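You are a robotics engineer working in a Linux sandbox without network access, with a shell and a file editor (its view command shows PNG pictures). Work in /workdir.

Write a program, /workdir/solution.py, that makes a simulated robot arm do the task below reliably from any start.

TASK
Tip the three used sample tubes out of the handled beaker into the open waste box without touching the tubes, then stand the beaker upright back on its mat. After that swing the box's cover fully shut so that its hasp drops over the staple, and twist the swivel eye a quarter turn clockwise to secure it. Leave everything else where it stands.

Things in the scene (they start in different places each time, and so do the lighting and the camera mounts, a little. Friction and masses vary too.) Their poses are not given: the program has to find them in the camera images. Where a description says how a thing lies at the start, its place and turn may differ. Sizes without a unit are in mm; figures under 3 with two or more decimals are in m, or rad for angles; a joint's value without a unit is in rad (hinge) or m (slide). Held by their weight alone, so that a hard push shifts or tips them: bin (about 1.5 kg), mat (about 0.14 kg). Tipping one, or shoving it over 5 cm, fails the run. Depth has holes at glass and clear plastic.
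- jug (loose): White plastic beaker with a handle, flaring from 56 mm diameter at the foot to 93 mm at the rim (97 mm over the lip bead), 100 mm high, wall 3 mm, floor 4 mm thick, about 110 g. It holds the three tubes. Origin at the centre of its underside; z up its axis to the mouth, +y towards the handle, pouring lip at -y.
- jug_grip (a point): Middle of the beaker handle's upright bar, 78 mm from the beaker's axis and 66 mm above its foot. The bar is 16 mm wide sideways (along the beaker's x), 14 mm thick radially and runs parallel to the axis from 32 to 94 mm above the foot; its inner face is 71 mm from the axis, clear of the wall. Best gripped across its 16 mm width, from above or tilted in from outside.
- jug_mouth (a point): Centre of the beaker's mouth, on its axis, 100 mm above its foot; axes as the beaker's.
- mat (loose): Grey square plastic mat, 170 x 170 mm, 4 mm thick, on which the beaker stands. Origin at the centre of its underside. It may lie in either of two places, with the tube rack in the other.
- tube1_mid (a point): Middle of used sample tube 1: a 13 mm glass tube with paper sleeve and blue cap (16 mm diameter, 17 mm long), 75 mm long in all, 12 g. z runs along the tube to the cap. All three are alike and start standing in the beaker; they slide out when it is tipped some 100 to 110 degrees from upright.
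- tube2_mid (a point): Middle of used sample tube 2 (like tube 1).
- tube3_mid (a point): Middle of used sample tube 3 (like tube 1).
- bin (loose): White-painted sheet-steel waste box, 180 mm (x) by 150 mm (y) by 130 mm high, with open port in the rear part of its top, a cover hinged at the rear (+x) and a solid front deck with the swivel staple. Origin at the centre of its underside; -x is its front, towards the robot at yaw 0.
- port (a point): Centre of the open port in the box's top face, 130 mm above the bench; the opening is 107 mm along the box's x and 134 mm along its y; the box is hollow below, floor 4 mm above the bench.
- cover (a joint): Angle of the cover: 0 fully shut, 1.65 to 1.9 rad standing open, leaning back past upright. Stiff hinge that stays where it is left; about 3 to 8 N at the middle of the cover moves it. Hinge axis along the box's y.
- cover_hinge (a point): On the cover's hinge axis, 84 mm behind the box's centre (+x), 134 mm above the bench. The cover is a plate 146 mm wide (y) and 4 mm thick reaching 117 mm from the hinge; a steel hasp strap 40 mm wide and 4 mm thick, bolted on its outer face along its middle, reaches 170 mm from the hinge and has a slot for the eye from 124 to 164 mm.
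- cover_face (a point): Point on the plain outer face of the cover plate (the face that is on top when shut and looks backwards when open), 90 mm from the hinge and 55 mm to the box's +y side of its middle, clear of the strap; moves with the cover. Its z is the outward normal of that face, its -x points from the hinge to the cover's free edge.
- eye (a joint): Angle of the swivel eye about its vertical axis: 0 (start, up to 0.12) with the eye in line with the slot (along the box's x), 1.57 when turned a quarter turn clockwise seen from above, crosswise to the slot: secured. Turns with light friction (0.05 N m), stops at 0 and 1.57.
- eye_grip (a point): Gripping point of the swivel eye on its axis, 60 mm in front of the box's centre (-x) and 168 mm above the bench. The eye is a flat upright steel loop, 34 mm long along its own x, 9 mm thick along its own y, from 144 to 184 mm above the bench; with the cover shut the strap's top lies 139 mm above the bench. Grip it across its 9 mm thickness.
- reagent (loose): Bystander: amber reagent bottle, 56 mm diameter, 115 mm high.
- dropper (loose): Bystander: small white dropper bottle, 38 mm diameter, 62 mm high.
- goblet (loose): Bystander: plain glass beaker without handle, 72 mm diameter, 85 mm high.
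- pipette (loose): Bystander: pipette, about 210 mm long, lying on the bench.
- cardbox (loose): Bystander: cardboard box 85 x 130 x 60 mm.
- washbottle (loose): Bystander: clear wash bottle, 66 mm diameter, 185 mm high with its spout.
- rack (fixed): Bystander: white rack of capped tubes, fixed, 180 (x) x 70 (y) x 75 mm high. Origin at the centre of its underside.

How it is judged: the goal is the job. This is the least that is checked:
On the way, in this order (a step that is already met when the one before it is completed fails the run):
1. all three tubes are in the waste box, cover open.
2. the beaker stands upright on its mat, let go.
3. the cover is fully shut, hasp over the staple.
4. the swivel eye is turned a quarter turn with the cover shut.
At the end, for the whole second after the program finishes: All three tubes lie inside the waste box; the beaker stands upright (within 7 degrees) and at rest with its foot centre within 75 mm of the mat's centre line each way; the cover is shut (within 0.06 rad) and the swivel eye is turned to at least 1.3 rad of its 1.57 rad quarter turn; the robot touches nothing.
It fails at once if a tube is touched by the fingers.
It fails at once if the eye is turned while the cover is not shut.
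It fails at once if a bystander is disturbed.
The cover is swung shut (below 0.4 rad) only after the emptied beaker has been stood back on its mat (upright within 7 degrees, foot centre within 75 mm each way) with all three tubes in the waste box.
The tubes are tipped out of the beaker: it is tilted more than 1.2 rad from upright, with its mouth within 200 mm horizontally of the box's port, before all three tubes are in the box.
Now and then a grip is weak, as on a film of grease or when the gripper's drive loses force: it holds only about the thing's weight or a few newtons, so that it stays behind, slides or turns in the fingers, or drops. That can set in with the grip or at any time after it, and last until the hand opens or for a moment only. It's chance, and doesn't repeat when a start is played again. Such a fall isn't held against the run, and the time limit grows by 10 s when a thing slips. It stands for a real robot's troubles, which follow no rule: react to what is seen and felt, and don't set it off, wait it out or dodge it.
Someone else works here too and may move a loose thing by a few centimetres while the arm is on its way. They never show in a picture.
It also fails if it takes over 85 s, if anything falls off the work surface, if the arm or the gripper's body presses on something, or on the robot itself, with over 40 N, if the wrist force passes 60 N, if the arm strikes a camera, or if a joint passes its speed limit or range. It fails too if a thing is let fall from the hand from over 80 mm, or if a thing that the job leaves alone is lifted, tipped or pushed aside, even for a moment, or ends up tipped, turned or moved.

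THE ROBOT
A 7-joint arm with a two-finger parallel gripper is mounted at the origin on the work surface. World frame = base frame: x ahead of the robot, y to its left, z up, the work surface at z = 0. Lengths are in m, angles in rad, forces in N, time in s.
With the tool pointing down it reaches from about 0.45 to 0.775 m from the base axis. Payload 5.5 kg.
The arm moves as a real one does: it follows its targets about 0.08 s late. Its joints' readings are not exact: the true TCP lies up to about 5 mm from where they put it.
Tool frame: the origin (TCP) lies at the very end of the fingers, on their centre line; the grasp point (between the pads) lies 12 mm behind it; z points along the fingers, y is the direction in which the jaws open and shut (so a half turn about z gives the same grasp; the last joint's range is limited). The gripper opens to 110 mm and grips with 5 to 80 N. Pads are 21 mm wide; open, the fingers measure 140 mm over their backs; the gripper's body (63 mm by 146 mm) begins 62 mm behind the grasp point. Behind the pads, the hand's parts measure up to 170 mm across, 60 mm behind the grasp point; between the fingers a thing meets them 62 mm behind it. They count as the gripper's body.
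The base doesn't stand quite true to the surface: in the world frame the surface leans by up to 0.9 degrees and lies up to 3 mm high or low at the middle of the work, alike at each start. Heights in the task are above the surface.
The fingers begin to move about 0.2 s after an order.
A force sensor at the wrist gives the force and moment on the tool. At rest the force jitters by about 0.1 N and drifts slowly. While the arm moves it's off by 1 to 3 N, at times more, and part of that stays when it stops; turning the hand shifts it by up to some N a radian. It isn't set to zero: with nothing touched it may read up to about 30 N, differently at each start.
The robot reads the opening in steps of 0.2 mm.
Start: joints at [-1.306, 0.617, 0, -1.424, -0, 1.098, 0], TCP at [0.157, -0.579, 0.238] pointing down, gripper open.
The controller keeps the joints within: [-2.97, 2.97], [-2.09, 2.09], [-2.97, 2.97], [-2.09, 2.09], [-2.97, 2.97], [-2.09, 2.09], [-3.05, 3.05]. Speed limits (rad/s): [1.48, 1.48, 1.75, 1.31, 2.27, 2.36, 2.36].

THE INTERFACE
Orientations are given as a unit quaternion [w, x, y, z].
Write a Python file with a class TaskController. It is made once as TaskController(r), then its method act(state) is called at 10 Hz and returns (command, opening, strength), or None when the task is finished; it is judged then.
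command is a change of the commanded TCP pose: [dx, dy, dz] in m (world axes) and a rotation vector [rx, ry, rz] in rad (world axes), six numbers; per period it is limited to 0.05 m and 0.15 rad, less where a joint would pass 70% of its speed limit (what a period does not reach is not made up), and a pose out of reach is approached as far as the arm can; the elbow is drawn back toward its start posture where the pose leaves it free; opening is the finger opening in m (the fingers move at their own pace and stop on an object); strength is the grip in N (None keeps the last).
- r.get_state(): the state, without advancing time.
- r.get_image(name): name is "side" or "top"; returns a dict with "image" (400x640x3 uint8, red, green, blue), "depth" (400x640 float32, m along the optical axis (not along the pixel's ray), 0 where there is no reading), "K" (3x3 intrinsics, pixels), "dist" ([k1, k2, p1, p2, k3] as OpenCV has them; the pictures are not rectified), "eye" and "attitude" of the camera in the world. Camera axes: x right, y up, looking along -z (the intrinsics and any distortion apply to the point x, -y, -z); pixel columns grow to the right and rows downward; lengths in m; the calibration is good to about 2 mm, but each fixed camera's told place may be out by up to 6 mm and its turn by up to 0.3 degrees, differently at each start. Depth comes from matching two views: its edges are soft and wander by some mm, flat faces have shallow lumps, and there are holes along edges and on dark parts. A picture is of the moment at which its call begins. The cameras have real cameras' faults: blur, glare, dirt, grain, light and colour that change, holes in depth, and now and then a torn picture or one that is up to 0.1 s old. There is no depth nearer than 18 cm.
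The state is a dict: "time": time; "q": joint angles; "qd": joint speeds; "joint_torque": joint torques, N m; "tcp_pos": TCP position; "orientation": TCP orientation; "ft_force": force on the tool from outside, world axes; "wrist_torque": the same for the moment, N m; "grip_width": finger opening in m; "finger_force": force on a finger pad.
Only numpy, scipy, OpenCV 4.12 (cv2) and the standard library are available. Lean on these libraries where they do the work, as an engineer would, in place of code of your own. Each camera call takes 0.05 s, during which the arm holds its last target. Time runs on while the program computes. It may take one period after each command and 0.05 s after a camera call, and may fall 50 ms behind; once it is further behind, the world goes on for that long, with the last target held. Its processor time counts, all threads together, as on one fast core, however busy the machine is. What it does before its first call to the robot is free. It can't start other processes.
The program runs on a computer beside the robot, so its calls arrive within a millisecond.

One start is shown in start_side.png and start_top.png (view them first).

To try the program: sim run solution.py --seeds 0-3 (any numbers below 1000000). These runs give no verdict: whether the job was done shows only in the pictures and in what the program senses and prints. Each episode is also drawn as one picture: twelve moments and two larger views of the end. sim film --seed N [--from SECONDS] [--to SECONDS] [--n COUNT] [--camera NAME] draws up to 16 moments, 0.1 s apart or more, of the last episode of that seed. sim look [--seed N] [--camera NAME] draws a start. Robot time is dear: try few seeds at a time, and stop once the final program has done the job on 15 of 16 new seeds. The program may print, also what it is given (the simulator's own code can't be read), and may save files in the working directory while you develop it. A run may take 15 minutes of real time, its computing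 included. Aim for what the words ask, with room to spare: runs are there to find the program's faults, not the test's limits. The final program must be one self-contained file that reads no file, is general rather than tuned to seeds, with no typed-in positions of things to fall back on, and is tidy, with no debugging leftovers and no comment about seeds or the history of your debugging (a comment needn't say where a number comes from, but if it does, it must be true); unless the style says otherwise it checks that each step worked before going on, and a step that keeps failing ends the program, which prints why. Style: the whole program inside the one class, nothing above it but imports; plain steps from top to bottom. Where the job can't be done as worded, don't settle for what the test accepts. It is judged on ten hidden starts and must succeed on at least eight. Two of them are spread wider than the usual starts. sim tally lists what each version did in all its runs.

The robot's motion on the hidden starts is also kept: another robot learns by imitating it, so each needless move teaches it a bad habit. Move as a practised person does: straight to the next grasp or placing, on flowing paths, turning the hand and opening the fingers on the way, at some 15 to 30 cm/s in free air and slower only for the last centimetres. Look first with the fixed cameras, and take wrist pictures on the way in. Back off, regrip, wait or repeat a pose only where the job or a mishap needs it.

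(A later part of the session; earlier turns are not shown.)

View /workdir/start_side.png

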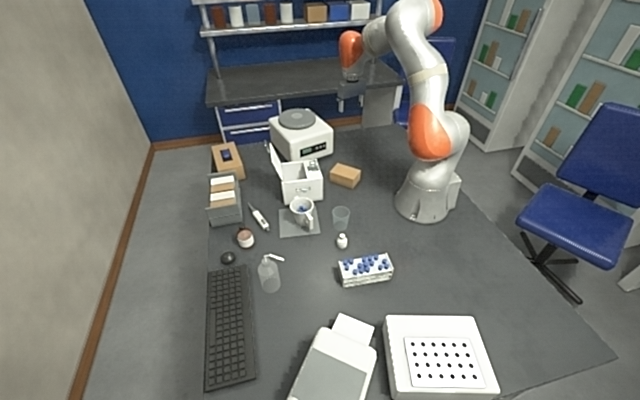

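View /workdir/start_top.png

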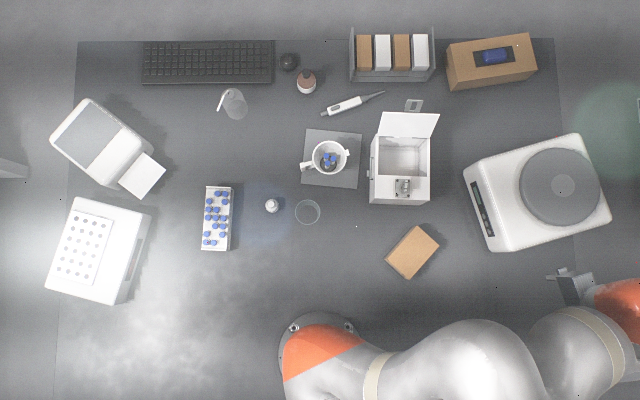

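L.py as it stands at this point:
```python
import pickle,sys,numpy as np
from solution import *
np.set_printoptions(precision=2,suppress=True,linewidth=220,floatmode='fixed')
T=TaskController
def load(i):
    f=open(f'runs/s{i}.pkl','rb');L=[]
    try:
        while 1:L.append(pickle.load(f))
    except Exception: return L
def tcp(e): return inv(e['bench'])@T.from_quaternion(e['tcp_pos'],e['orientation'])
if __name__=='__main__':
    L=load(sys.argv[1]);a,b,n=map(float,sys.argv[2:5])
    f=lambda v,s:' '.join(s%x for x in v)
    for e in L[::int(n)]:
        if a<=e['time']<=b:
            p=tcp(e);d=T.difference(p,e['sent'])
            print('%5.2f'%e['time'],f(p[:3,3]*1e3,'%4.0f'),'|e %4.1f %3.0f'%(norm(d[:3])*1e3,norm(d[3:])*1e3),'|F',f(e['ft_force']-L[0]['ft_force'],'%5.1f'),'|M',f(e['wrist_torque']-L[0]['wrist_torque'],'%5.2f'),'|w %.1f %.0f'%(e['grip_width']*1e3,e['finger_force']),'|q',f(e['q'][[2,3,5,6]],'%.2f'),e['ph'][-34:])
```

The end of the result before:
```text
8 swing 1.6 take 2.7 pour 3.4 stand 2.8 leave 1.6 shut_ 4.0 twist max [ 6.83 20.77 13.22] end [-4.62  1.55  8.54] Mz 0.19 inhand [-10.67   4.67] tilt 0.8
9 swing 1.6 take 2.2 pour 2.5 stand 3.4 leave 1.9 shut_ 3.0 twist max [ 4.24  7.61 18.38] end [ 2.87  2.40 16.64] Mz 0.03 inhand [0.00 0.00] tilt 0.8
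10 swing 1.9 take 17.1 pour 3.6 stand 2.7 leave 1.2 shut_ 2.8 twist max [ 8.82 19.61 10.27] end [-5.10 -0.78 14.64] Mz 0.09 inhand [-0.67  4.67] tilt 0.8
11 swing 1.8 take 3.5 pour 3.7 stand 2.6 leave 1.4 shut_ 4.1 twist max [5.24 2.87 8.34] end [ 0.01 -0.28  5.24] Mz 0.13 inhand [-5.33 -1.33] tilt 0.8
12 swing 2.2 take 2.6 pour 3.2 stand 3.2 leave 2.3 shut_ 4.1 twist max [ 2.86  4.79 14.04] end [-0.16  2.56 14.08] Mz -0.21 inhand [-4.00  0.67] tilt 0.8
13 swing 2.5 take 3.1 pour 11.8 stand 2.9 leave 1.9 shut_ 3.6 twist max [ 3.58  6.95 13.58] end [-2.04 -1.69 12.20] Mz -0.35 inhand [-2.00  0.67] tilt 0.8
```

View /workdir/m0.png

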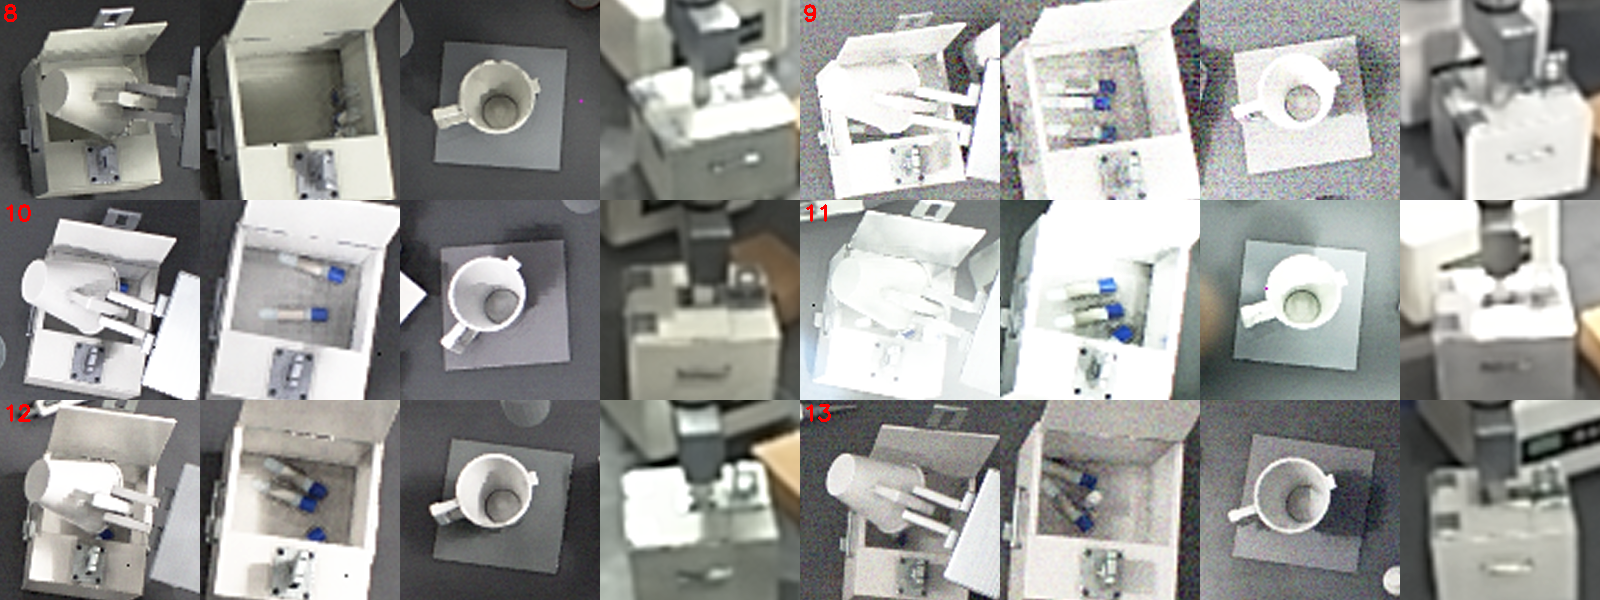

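```bash
cd /workdir; python3 L.py 10 5.2 11.3 1 | cut -c1-95,120-; echo; python3 L.py 13 9.6 15.5 2; echo; python3 L.py 10 29.8 33 1|cut -c1-95,120-; python3 - <<'E'
from L import *
for i in (8,10):
    last=None
    for e in load(i):
        x=np.r_[e['beaker'][:2,3]*1e3,T.yaw(e['beaker'])]
        if last is None or (x!=last).any(): print(i,'%.1f'%e['time'],x,e['ph'])
        last=x
E
python3 L.py 8 5.2 11 2 | cut -c1-95,120-
```

```text
 5.28  527  441  154 |e 25.7   0 |F   0.5  -0.0   1.7 |M -0.02  0.00 -0.03 |w 50.0 0 |q 0.19 -1aker/lift_by_handle/move
 5.42  527  441  138 |e 21.2   0 |F   0.4   0.0   0.6 |M -0.03  0.01 -0.02 |w 50.0 0 |q 0.18 -1aker/lift_by_handle/move
 5.53  527  441  125 |e 17.4   0 |F  -0.1   0.6  -0.5 |M -0.05  0.01 -0.03 |w 50.0 0 |q 0.17 -1aker/lift_by_handle/move
 5.62  527  441  114 |e 18.4   1 |F  -0.5   0.7  -0.6 |M -0.03  0.00 -0.05 |w 50.0 0 |q 0.16 -1aker/lift_by_handle/move
 5.72  527  441  104 |e 20.4   0 |F   0.5  -0.0   0.4 |M -0.03  0.01 -0.04 |w 50.0 0 |q 0.16 -1aker/lift_by_handle/move
 5.83  527  441   93 |e 17.7   0 |F  -0.2  -0.8  -0.3 |M -0.02  0.01 -0.04 |w 50.0 0 |q 0.15 -1aker/lift_by_handle/move
 5.92  527  441   82 |e 12.7   0 |F  -0.0   0.3   0.1 |M -0.04  0.01 -0.02 |w 50.0 0 |q 0.14 -1aker/lift_by_handle/move
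 6.03  527  441   73 |e  7.5   1 |F  -0.0   0.7  -0.6 |M -0.02  0.03 -0.02 |w 50.0 0 |q 0.13 -1aker/lift_by_handle/move
 6.12  527  441   68 |e  2.3   0 |F  -0.5  -0.2  -0.8 |M -0.04  0.01 -0.04 |w 50.0 0 |q 0.13 -1ker/lift_by_handle/close
 6.22  527  441   66 |e  0.3   0 |F  -0.4   0.2  -0.6 |M -0.06  0.01 -0.02 |w 50.0 0 |q 0.12 -1ker/lift_by_handle/close
 6.33  528  441   66 |e  0.1   0 |F  -0.1   0.3  -0.0 |M -0.05  0.02 -0.03 |w 50.0 0 |q 0.12 -1ker/lift_by_handle/close
 6.42  528  441   66 |e  0.1   0 |F  -0.1   0.4  -0.2 |M  0.02 -0.05 -0.01 |w 24.0 0 |q 0.11 -1ker/lift_by_handle/close
 6.53  528  441   66 |e  0.1   0 |F  -0.6   0.3   1.0 |M -0.10  0.05 -0.06 |w 15.7 75 |q 0.11 -aker/lift_by_handle/close
 6.62  528  441   66 |e  1.8   0 |F  -0.6   0.5   1.3 |M -0.08  0.07 -0.07 |w 15.7 75 |q 0.10 -eaker/lift_by_handle/move
 6.72  527  441   67 |e  5.0   0 |F  -0.0   0.3  -1.8 |M  0.07  0.02 -0.03 |w 15.7 75 |q 0.10 -eaker/lift_by_handle/move
 6.83  527  441   69 |e  8.4   0 |F  -0.4   0.2  -1.6 |M  0.07  0.02 -0.04 |w 15.7 75 |q 0.10 -eaker/lift_by_handle/move
 6.92  527  441   73 |e 11.6   0 |F   1.1   1.0  -0.9 |M  0.06 -0.15  0.02 |w 16.0 18 |q 0.09 -eaker/lift_by_handle/move
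 7.03  527  441   79 |e 12.1   0 |F   0.3   0.4  -2.0 |M  0.06  0.02 -0.03 |w 15.7 75 |q 0.09 -eaker/lift_by_handle/move
 7.12  528  441   86 |e  9.7   0 |F   0.2   0.0  -1.3 |M  0.08  0.02 -0.03 |w 15.7 75 |q 0.09 -eaker/lift_by_handle/look
 7.28  528  441   93 |e  6.3  27 |F  -0.2  -0.6  -2.1 |M  0.06  0.02 -0.04 |w 15.7 75 |q 0.08 -ker/take_beaker/move
 7.42  527  441   97 |e  6.9  71 |F   0.1   0.2  -1.8 |M  0.08 -0.01 -0.03 |w 15.7 75 |q 0.08 -ker/take_beaker/move
 7.53  524  439   99 |e 10.8 117 |F  -0.2   0.4  -0.4 |M  0.09 -0.01 -0.03 |w 15.7 75 |q 0.09 -ker/take_beaker/move
 7.62  519  437   99 |e 15.2 163 |F   0.3   0.4  -0.6 |M  0.10 -0.00 -0.02 |w 15.7 75 |q 0.10 -ker/take_beaker/move
 7.72  513  432   98 |e 17.0 183 |F  -0.1  -0.7  -0.7 |M  0.11 -0.02 -0.01 |w 15.7 75 |q 0.11 -ker/take_beaker/move
 7.83  504  428   97 |e 17.1 185 |F  -0.2   0.1  -0.8 |M  0.12  0.02  0.00 |w 15.7 75 |q 0.13 -ker/take_beaker/move
 7.92  496  423   96 |e 17.1 185 |F   0.4  -2.0  -1.2 |M  0.14  0.01 -0.00 |w 15.7 75 |q 0.15 -ker/take_beaker/move
 8.03  487  418   95 |e 17.1 185 |F   0.2  -1.6  -2.5 |M  0.16  0.03 -0.01 |w 15.7 75 |q 0.17 -ker/take_beaker/move
 8.12  479  413   94 |e 15.4 159 |F  -0.0   1.4  -0.4 |M  0.19  0.01 -0.00 |w 15.7 75 |q 0.19 -take_beaker/set_down/move
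 8.22  471  408   91 |e 13.4 115 |F  -2.0  -0.4  -0.6 |M  0.19  0.05 -0.02 |w 15.7 75 |q 0.20 -take_beaker/set_down/move
 8.32  466  405   87 |e 12.2  69 |F  -1.0  -0.6  -0.5 |M  0.19  0.06 -0.03 |w 15.7 75 |q 0.21 -take_beaker/set_down/move
 8.43  462  403   81 |e 11.2  23 |F  -0.9  -0.9  -0.9 |M  0.21  0.06 -0.03 |w 15.7 75 |q 0.21 -take_beaker/set_down/move
 8.53  460  402   75 |e  7.7   4 |F  -2.0  -1.0   2.9 |M  0.09  0.01 -0.05 |w 15.7 75 |q 0.20 -take_beaker/set_down/move
 8.62  460  402   70 |e  1.0   0 |F  -4.3   2.1  15.9 |M -0.07 -0.19 -0.09 |w 15.7 75 |q 0.20 -e_beaker/set_down/release
 8.72  460  402   69 |e  2.3   1 |F   1.0  -1.5   1.5 |M -0.16 -0.61 -0.02 |w 15.8 40 |q 0.19 -e_beaker/set_down/release
 8.82  460  402   71 |e  0.3   1 |F  -0.4  -0.7  -1.4 |M  0.22  0.03 -0.04 |w 15.8 40 |q 0.18 -e_beaker/set_down/release
 8.93  460  402   71 |e  0.1   1 |F  -0.4  -0.8  -0.1 |M  0.16 -0.03 -0.05 |w 39.8 0 |q 0.18 -1er/take_beaker/look
 9.07  460  402   71 |e  0.2  23 |F  -0.3  -0.9  -0.0 |M  0.16 -0.04 -0.05 |w 49.6 0 |q 0.17 -1aker/lift_by_handle/move
 9.22  461  402   71 |e  0.4  61 |F   0.2  -1.5  -0.3 |M  0.16 -0.03 -0.04 |w 50.0 0 |q 0.16 -1aker/lift_by_handle/move
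 9.32  461  401   71 |e  0.8  99 |F   0.3  -1.8  -1.0 |M  0.16  0.02 -0.05 |w 50.0 0 |q 0.13 -1aker/lift_by_handle/move
 9.43  461  401   71 |e  1.2 137 |F   0.0  -1.9   0.1 |M  0.21  0.06 -0.06 |w 50.0 0 |q 0.09 -1aker/lift_by_handle/move
 9.53  462  400   71 |e  1.4 153 |F   0.1  -1.0  -0.1 |M  0.26  0.17 -0.08 |w 50.0 0 |q 0.03 -1aker/lift_by_handle/move
 9.62  462  400   70 |e  1.7 156 |F  -0.6  -0.1  -0.1 |M  0.34  0.31 -0.08 |w 50.0 0 |q -0.04 -eaker/lift_by_handle/move
 9.72  463  399   70 |e  1.8 161 |F   0.4  -1.1   0.3 |M  0.44  0.42 -0.13 |w 50.0 0 |q -0.11 -eaker/lift_by_handle/move
 9.82  464  399   70 |e  1.9 171 |F  -0.7  -0.9   0.2 |M  0.50  0.52 -0.13 |w 50.0 0 |q -0.17 -eaker/lift_by_handle/move
 9.93  465  398   70 |e  1.7 163 |F  -0.1  -1.0  -0.2 |M  0.58  0.64 -0.17 |w 50.0 0 |q -0.24 -eaker/lift_by_handle/move
10.03  465  397   70 |e  1.5 130 |F  -0.4  -0.2  -1.3 |M  0.67  0.77 -0.20 |w 50.0 0 |q -0.30 -eaker/lift_by_handle/move
10.12  466  397   70 |e  1.3  87 |F  -0.4  -0.4  -0.4 |M  0.74  0.88 -0.22 |w 50.0 0 |q -0.35 -eaker/lift_by_handle/move
10.22  466  397   70 |e  0.9  40 |F  -0.2  -0.9  -0.2 |M  0.79  0.93 -0.23 |w 50.0 0 |q -0.38 -eaker/lift_by_handle/move
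10.32  467  397   70 |e  0.6  10 |F   0.0  -0.7  -0.6 |M  0.82  0.96 -0.26 |w 50.0 0 |q -0.39 -aker/lift_by_handle/close
10.43  467  396   70 |e  0.4   2 |F   0.4  -0.9  -0.4 |M  0.79  0.95 -0.25 |w 50.0 0 |q -0.40 -aker/lift_by_handle/close
10.53  467  396   70 |e  0.4   1 |F   0.4  -0.9  -0.3 |M  0.80  0.95 -0.25 |w 50.0 0 |q -0.40 -aker/lift_by_handle/close
10.62  467  396   70 |e  0.3   1 |F   0.4  -0.9  -0.2 |M  0.79  0.93 -0.24 |w 24.0 0 |q -0.40 -aker/lift_by_handle/close
10.72  467  396   70 |e  0.3   1 |F  -0.3  -0.8   1.1 |M  0.71  0.84 -0.32 |w 15.7 75 |q -0.40 eaker/lift_by_handle/close
10.82  467  396   70 |e  1.6   1 |F  -0.6  -0.8   1.7 |M  0.66  0.79 -0.31 |w 15.7 75 |q -0.40 beaker/lift_by_handle/move
10.93  467  396   70 |e  4.9   1 |F   0.1  -0.7  -2.0 |M  1.00  1.19 -0.25 |w 15.7 75 |q -0.40 beaker/lift_by_handle/move
11.03  467  396   73 |e  8.3   1 |F  -0.2  -0.8  -2.7 |M  1.00  1.19 -0.25 |w 15.7 75 |q -0.40 beaker/lift_by_handle/move
11.12  467  396   77 |e 11.5   0 |F   0.7  -1.2  -1.6 |M  0.99  1.19 -0.25 |w 15.7 75 |q -0.40 beaker/lift_by_handle/move
11.22  467  396   83 |e 12.0   0 |F   0.4  -0.9  -2.3 |M  0.98  1.21 -0.26 |w 15.7 75 |q -0.40 beaker/lift_by_handle/move

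 9.74  591  -55  211 |e 15.0  76 |F   0.1   3.7  -2.1 |M  0.86  0.21 -0.08 |w 15.7 75 |q -0.29 -1.59 0.91 1.89 empty_beaker/pour/move
 9.94  593  -70  217 |e 13.9 144 |F   0.4   1.1  -1.8 |M  0.58  0.23 -0.09 |w 15.7 75 |q -0.25 -1.60 0.87 1.79 empty_beaker/pour/move
10.14  591  -81  229 |e 11.9 125 |F   0.9   0.0  -1.8 |M  0.36  0.33 -0.10 |w 15.7 75 |q -0.16 -1.62 0.82 1.63 empty_beaker/pour/move
10.39  590  -90  239 |e  5.6  66 |F   0.2   1.2  -1.8 |M  0.22  0.39 -0.09 |w 15.7 75 |q -0.08 -1.63 0.80 1.48 empty_beaker/pour/move
10.64  589  -95  243 |e  7.7  82 |F   0.3   0.2  -1.6 |M  0.08  0.43 -0.10 |w 15.7 75 |q -0.03 -1.64 0.80 1.39 empty_beaker/pour/move
10.84  587 -104  245 |e 11.7 122 |F   0.4   1.4  -2.3 |M -0.03  0.48 -0.09 |w 15.7 75 |q 0.03 -1.64 0.81 1.27 empty_beaker/pour/move
11.04  584 -117  249 |e 13.3 129 |F  -0.4   1.5  -2.2 |M -0.26  0.56 -0.10 |w 15.7 75 |q 0.11 -1.64 0.84 1.10 empty_beaker/pour/move
11.24  581 -132  251 |e 15.8 136 |F   0.7   0.8  -1.6 |M -0.43  0.62 -0.10 |w 15.7 75 |q 0.18 -1.62 0.90 0.95 empty_beaker/pour/move
11.44  577 -150  252 |e 16.3 130 |F   0.5   0.5  -1.2 |M -0.64  0.69 -0.09 |w 15.7 75 |q 0.24 -1.59 0.98 0.82 empty_beaker/pour/move
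11.64  573 -168  250 |e 18.0 131 |F  -0.7  -1.0  -3.2 |M -0.79  0.75 -0.08 |w 15.7 75 |q 0.29 -1.55 1.08 0.73 empty_beaker/pour/move
11.84  568 -188  245 |e 17.5 127 |F  -0.0  -0.6  -2.7 |M -0.96  0.78 -0.07 |w 15.7 75 |q 0.33 -1.50 1.18 0.66 empty_beaker/pour/move
12.04  564 -206  239 |e 15.4 117 |F  -3.0  -1.4  -2.4 |M -0.79  1.16  0.37 |w 15.7 75 |q 0.36 -1.44 1.27 0.62 empty_beaker/pour/move
12.24  560 -222  233 |e 12.8  99 |F  -6.8  -3.5  13.0 |M  1.11  0.07  0.65 |w 15.7 75 |q 0.39 -1.38 1.36 0.60 empty_beaker/pour/settle
12.44  557 -234  228 |e  5.2  43 |F  -5.6  -4.7   9.2 |M  0.75  0.06  0.40 |w 15.7 75 |q 0.41 -1.32 1.44 0.60 empty_beaker/pour/settle
12.64  556 -239  226 |e  0.1   3 |F  -3.2  -5.1   5.0 |M  0.05  0.27  0.14 |w 15.7 75 |q 0.43 -1.30 1.46 0.60 empty_beaker/pour/settle
12.89  556 -239  226 |e  3.0  24 |F  -1.4  -3.7   2.7 |M -0.39  0.41 -0.04 |w 15.7 75 |q 0.44 -1.30 1.46 0.61 empty_beaker/pour/move
13.14  557 -234  228 |e 14.0 109 |F  -3.3  -8.1   6.4 |M -0.11  0.19 -0.17 |w 15.7 75 |q 0.44 -1.32 1.42 0.61 empty_beaker/pour/move
13.34  561 -218  234 |e 23.5 175 |F  -1.1  -3.6  -0.7 |M -1.11  0.63 -0.25 |w 15.7 75 |q 0.43 -1.39 1.32 0.62 empty_beaker/pour/move
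13.54  567 -193  243 |e 23.1 168 |F  -0.6  -2.0  -2.6 |M -0.95  0.77 -0.08 |w 15.7 75 |q 0.41 -1.48 1.18 0.67 empty_beaker/pour/move
13.74  573 -168  250 |e 18.8 146 |F   1.0  -0.1  -1.1 |M -0.76  0.70 -0.09 |w 15.7 75 |q 0.37 -1.55 1.05 0.76 empty_beaker/pour/move
13.94  577 -148  252 |e 15.5 130 |F  -0.1  -0.2  -0.9 |M -0.57  0.65 -0.09 |w 15.7 75 |q 0.32 -1.60 0.96 0.87 empty_beaker/pour/move
14.14  581 -131  251 |e 12.7 118 |F  -0.7   0.0  -1.8 |M -0.42  0.58 -0.09 |w 15.7 75 |q 0.27 -1.62 0.88 1.00 empty_beaker/pour/move
14.34  584 -118  249 |e 11.7 122 |F   0.5   0.3  -1.5 |M -0.25  0.53 -0.10 |w 15.7 75 |q 0.20 -1.64 0.83 1.14 empty_beaker/pour/move
14.54  587 -105  246 |e 15.3 111 |F   0.4   1.2  -2.3 |M -0.07  0.47 -0.09 |w 15.7 75 |q 0.13 -1.64 0.80 1.30 empty_beaker/stand_beaker/move
14.74  586  -87  242 |e 30.6  85 |F   0.6   0.6  -0.7 |M  0.03  0.38 -0.11 |w 15.7 75 |q 0.05 -1.66 0.79 1.46 empty_beaker/stand_beaker/move
14.94  575  -51  237 |e 42.3  78 |F   1.0  -0.3  -1.0 |M  0.15  0.35 -0.11 |w 15.7 75 |q -0.00 -1.70 0.78 1.62 empty_beaker/stand_beaker/move
15.14  559   -5  231 |e 42.7  79 |F   0.5   1.4  -1.2 |M  0.30  0.36 -0.08 |w 15.7 75 |q -0.05 -1.75 0.78 1.79 empty_beaker/stand_beaker/move
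15.34  542   41  226 |e 46.0  84 |F  -0.1   0.9  -0.0 |M  0.39  0.35 -0.08 |w 15.7 75 |q -0.08 -1.77 0.82 1.96 empty_beaker/stand_beaker/move

29.82  425 -121  158 |e 15.4  15 |F  -0.0  -1.1   0.6 |M  0.26  0.02 -0.17 |w 45.0 0 |q -0.01 -/move
29.93  415 -120  158 |e 11.1  11 |F  -0.3  -1.1  -0.1 |M  0.25  0.04 -0.15 |w 45.0 0 |q -0.01 -/move
30.02  408 -119  158 |e  6.6   6 |F  -0.5  -1.3   1.2 |M  0.25  0.03 -0.17 |w 45.0 0 |q -0.01 -/move
30.12  404 -118  158 |e  2.1   2 |F   0.2  -1.1  -0.0 |M  0.25  0.05 -0.16 |w 45.0 0 |q -0.01 -/close
30.23  402 -118  158 |e  0.3   0 |F   0.2  -1.3  -0.3 |M  0.24  0.06 -0.17 |w 45.0 0 |q -0.01 -/close
30.32  402 -118  158 |e  0.1   0 |F   0.6  -1.4   0.1 |M  0.24  0.03 -0.17 |w 45.0 0 |q -0.01 -/close
30.43  402 -118  158 |e  0.1   0 |F  -8.6 -20.7  10.2 |M -3.91  1.76 -0.21 |w 19.2 12 |q -0.01 e/close
30.52  402 -118  158 |e  0.2   0 |F  -0.7  -2.2   3.6 |M -0.17  0.30 -0.12 |w 9.0 18 |q -0.01 -/close
30.62  402 -118  158 |e  0.3  30 |F  -1.3  -3.7   4.2 |M -0.43  0.40 -0.14 |w 9.0 18 |q -0.01 -/twist
30.73  402 -118  158 |e  0.4  77 |F  -1.0  -1.7   4.3 |M -0.04  0.25 -0.10 |w 9.0 18 |q -0.01 -/twist
30.82  402 -118  158 |e  0.5 128 |F   0.5   2.6   4.6 |M  0.83 -0.00 -0.07 |w 9.0 18 |q -0.02 -/twist
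30.93  402 -118  158 |e  0.4 178 |F   0.4   2.9   3.8 |M  0.79 -0.07 -0.04 |w 9.0 18 |q -0.04 -twist
31.02  402 -118  158 |e  0.2 199 |F   1.7   2.2   3.5 |M  0.78 -0.22 -0.02 |w 9.0 18 |q -0.06 -twist
31.12  402 -118  158 |e  0.2 201 |F   2.5   3.5   2.5 |M  0.68 -0.41  0.00 |w 9.0 18 |q -0.08 -twist
31.23  402 -118  158 |e  0.2 202 |F   3.0   2.0   2.5 |M  0.57 -0.54  0.03 |w 9.0 18 |q -0.11 -twist
31.32  402 -117  158 |e  0.2 202 |F   3.2   1.6   3.3 |M  0.51 -0.63  0.04 |w 9.0 18 |q -0.13 -twist
31.43  402 -117  158 |e  0.3 202 |F   3.6   1.5   3.0 |M  0.51 -0.68  0.06 |w 9.0 18 |q -0.16 -twist
31.52  402 -117  158 |e  0.4 202 |F   2.2   0.8   3.9 |M  0.53 -0.72  0.07 |w 9.0 18 |q -0.18 -twist
31.62  403 -117  158 |e  0.5 202 |F   3.7   1.7   5.0 |M  0.52 -0.75  0.09 |w 9.0 18 |q -0.20 -twist
31.73  403 -117  158 |e  0.6 203 |F   3.9   3.3   5.1 |M  0.53 -0.81  0.08 |w 9.0 18 |q -0.23 -twist
31.82  403 -117  158 |e  0.6 203 |F   3.6   2.2   5.7 |M  0.46 -0.89  0.08 |w 9.0 18 |q -0.25 -twist
31.93  404 -117  158 |e  0.7 174 |F   4.2   1.4   6.1 |M  0.33 -0.98  0.06 |w 9.0 18 |q -0.27 -twist
32.02  404 -117  158 |e  0.8 126 |F   5.3   1.9   5.3 |M  0.28 -1.02  0.05 |w 9.0 18 |q -0.29 -twist
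32.12  405 -117  158 |e  0.8  76 |F   3.3   1.3   7.1 |M  0.15 -0.87  0.03 |w 9.0 18 |q -0.31 -twist
32.23  405 -117  158 |e  0.9  25 |F   0.2  -0.1   9.8 |M -0.09 -0.22 -0.01 |w 9.0 18 |q -0.32 -twist
32.33  406 -117  158 |e  0.9   4 |F  -4.9  -1.9  14.6 |M -0.46  0.78 -0.04 |w 9.0 18 |q -0.32 -release
32.42  406 -117  158 |e  0.8   2 |F  -7.4  -0.4  17.6 |M -0.21  1.21 -0.07 |w 8.8 40 |q -0.31 -release
32.52  406 -117  158 |e  0.5   2 |F  -7.4   0.3  17.2 |M -0.09  1.19 -0.10 |w 8.8 40 |q -0.31 -release
32.62  406 -117  158 |e  5.2   1 |F  -0.5   0.2   0.1 |M -0.08  0.03 -0.07 |w 34.7 0 |q -0.31 -move
32.73  406 -117  159 |e 13.5   1 |F  -0.3   0.5  -0.8 |M -0.08  0.05 -0.07 |w 48.2 0 |q -0.30 -move
32.83  406 -117  166 |e 22.2   1 |F   0.4   0.4  -1.3 |M -0.07  0.04 -0.06 |w 49.7 0 |q -0.30 -move
32.92  406 -117  177 |e 25.8   1 |F   0.9  -0.2  -0.8 |M -0.08  0.05 -0.06 |w 50.0 0 |q -0.31 -move
8 0.0 [588.13 115.99  -0.01] swing_over_box/move
8 7.6 [600.57 103.43   0.30] empty_beaker/take_beaker/look
8 19.9 [600.57 103.43   0.30] leave_beaker/move
8 20.6 [588.95 103.20   0.30] shut_cover/move
10 0.0 [531.04 365.49   0.05] swing_over_box/move
10 8.9 [519.77 354.13   0.90] empty_beaker/take_beaker/look
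10 21.6 [522.53 351.93   0.90] leave_beaker/move
10 22.3 [518.86 353.38   0.93] shut_cover/move
 5.21  588  192   68 |e  2.4   0 |F  -0.5   0.7  -0.4 |M  0.01  0.01 -0.01 |w 50.0 0 |q 0.09 -1ker/lift_by_handle/close
 5.41  589  192   66 |e  0.1   0 |F  -0.3   0.5   0.1 |M  0.03 -0.01 -0.01 |w 50.0 0 |q 0.09 -1ker/lift_by_handle/close
 5.61  589  192   66 |e  0.2   0 |F  -0.6   0.8   1.0 |M  0.04  0.01 -0.02 |w 15.4 74 |q 0.08 -aker/lift_by_handle/close
 5.81  589  192   67 |e  5.0   0 |F  -0.1   0.8  -1.8 |M  0.13  0.00 -0.00 |w 15.4 74 |q 0.07 -eaker/lift_by_handle/move
 6.01  589  192   73 |e 11.5   0 |F  -0.3   0.7  -1.6 |M  0.11 -0.01 -0.00 |w 15.4 74 |q 0.07 -eaker/lift_by_handle/move
 6.21  589  192   86 |e  9.7   0 |F  -0.9   1.0  -1.1 |M  0.12  0.01 -0.01 |w 15.4 74 |q 0.06 -eaker/lift_by_handle/look
 6.51  588  192   97 |e  4.4  68 |F   0.0   0.4  -1.7 |M  0.14  0.00 -0.01 |w 15.4 74 |q 0.06 -ker/take_beaker/move
 6.71  585  187   97 |e 10.9 131 |F   1.0   0.6  -1.3 |M  0.13 -0.02 -0.01 |w 15.4 74 |q 0.08 -take_beaker/set_down/move
 6.91  580  179   88 |e 12.2  65 |F  -0.3   0.2  -0.9 |M  0.09  0.01  0.01 |w 15.4 74 |q 0.10 -take_beaker/set_down/move
 7.11  578  176   75 |e  7.6   3 |F   0.2   0.4  -1.3 |M  0.09  0.03  0.01 |w 15.4 74 |q 0.11 -take_beaker/set_down/move
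 7.31  578  176   67 |e  1.2   1 |F   0.4   0.3  -2.1 |M  0.10  0.00  0.01 |w 15.4 74 |q 0.10 -e_beaker/set_down/release
 7.51  578  176   66 |e  0.2   0 |F  -0.4   0.3   1.1 |M  0.07  0.05 -0.00 |w 15.7 40 |q 0.09 -e_beaker/set_down/release
 7.76  578  176   66 |e  0.3  22 |F   0.1   0.0   0.4 |M  0.01 -0.02  0.02 |w 49.6 0 |q 0.09 -1aker/lift_by_handle/move
 8.01  578  175   66 |e  0.9  97 |F   0.2  -0.1   0.7 |M  0.04 -0.02  0.01 |w 50.0 0 |q 0.05 -1aker/lift_by_handle/move
 8.21  578  174   66 |e  1.8 159 |F  -0.3  -1.2   0.5 |M  0.21  0.04  0.00 |w 50.0 0 |q -0.04 -eaker/lift_by_handle/move
 8.41  579  172   67 |e  2.3 181 |F   0.4   0.6   0.2 |M  0.47  0.13 -0.00 |w 50.0 0 |q -0.16 -eaker/lift_by_handle/move
 8.61  580  170   68 |e  2.0 165 |F   0.3   1.6   2.0 |M  0.75  0.22  0.01 |w 50.0 0 |q -0.28 -eaker/lift_by_handle/move
 8.81  580  169   69 |e  1.2  70 |F  -0.0   2.7   0.6 |M  0.98  0.30 -0.01 |w 50.0 0 |q -0.36 -eaker/lift_by_handle/move
 9.01  581  168   70 |e  0.4   3 |F   0.0   1.8   0.6 |M  1.06  0.31 -0.01 |w 50.0 0 |q -0.38 -aker/lift_by_handle/close
 9.21  581  168   70 |e  0.4   1 |F   0.2   1.3   0.8 |M  1.02  0.31  0.01 |w 24.0 0 |q -0.38 -aker/lift_by_handle/close
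 9.41  581  168   70 |e  1.6   1 |F  -0.4   1.9   2.0 |M  0.93  0.31 -0.07 |w 15.2 74 |q -0.38 beaker/lift_by_handle/move
 9.61  581  168   73 |e  8.2   1 |F  -0.2   1.6  -0.7 |M  1.31  0.40 -0.02 |w 15.2 74 |q -0.38 beaker/lift_by_handle/move
 9.81  581  168   83 |e 12.0   0 |F   0.1   1.1  -0.2 |M  1.32  0.40 -0.01 |w 15.2 74 |q -0.38 beaker/lift_by_handle/move
10.06  581  168   97 |e 13.2   0 |F  -0.4   1.5  -1.5 |M  1.32  0.41 -0.02 |w 15.2 74 |q -0.39 aker/pour/move
10.31  581  168  114 |e 32.4   0 |F   0.4   2.1  -1.4 |M  1.33  0.39 -0.00 |w 14.9 75 |q -0.39 aker/pour/move
10.51  580  166  153 |e 35.1  23 |F  -0.3   2.9  -1.3 |M  1.35  0.38  0.02 |w 14.9 75 |q -0.39 aker/pour/move
10.71  573  147  186 |e 39.1  57 |F   0.4   2.5   0.9 |M  1.26  0.32  0.04 |w 14.9 75 |q -0.40 aker/pour/move
10.91  557  104  195 |e 45.3  68 |F  -1.4   1.1  -1.3 |M  1.20  0.31 -0.01 |w 14.9 75 |q -0.41 aker/pour/move
```

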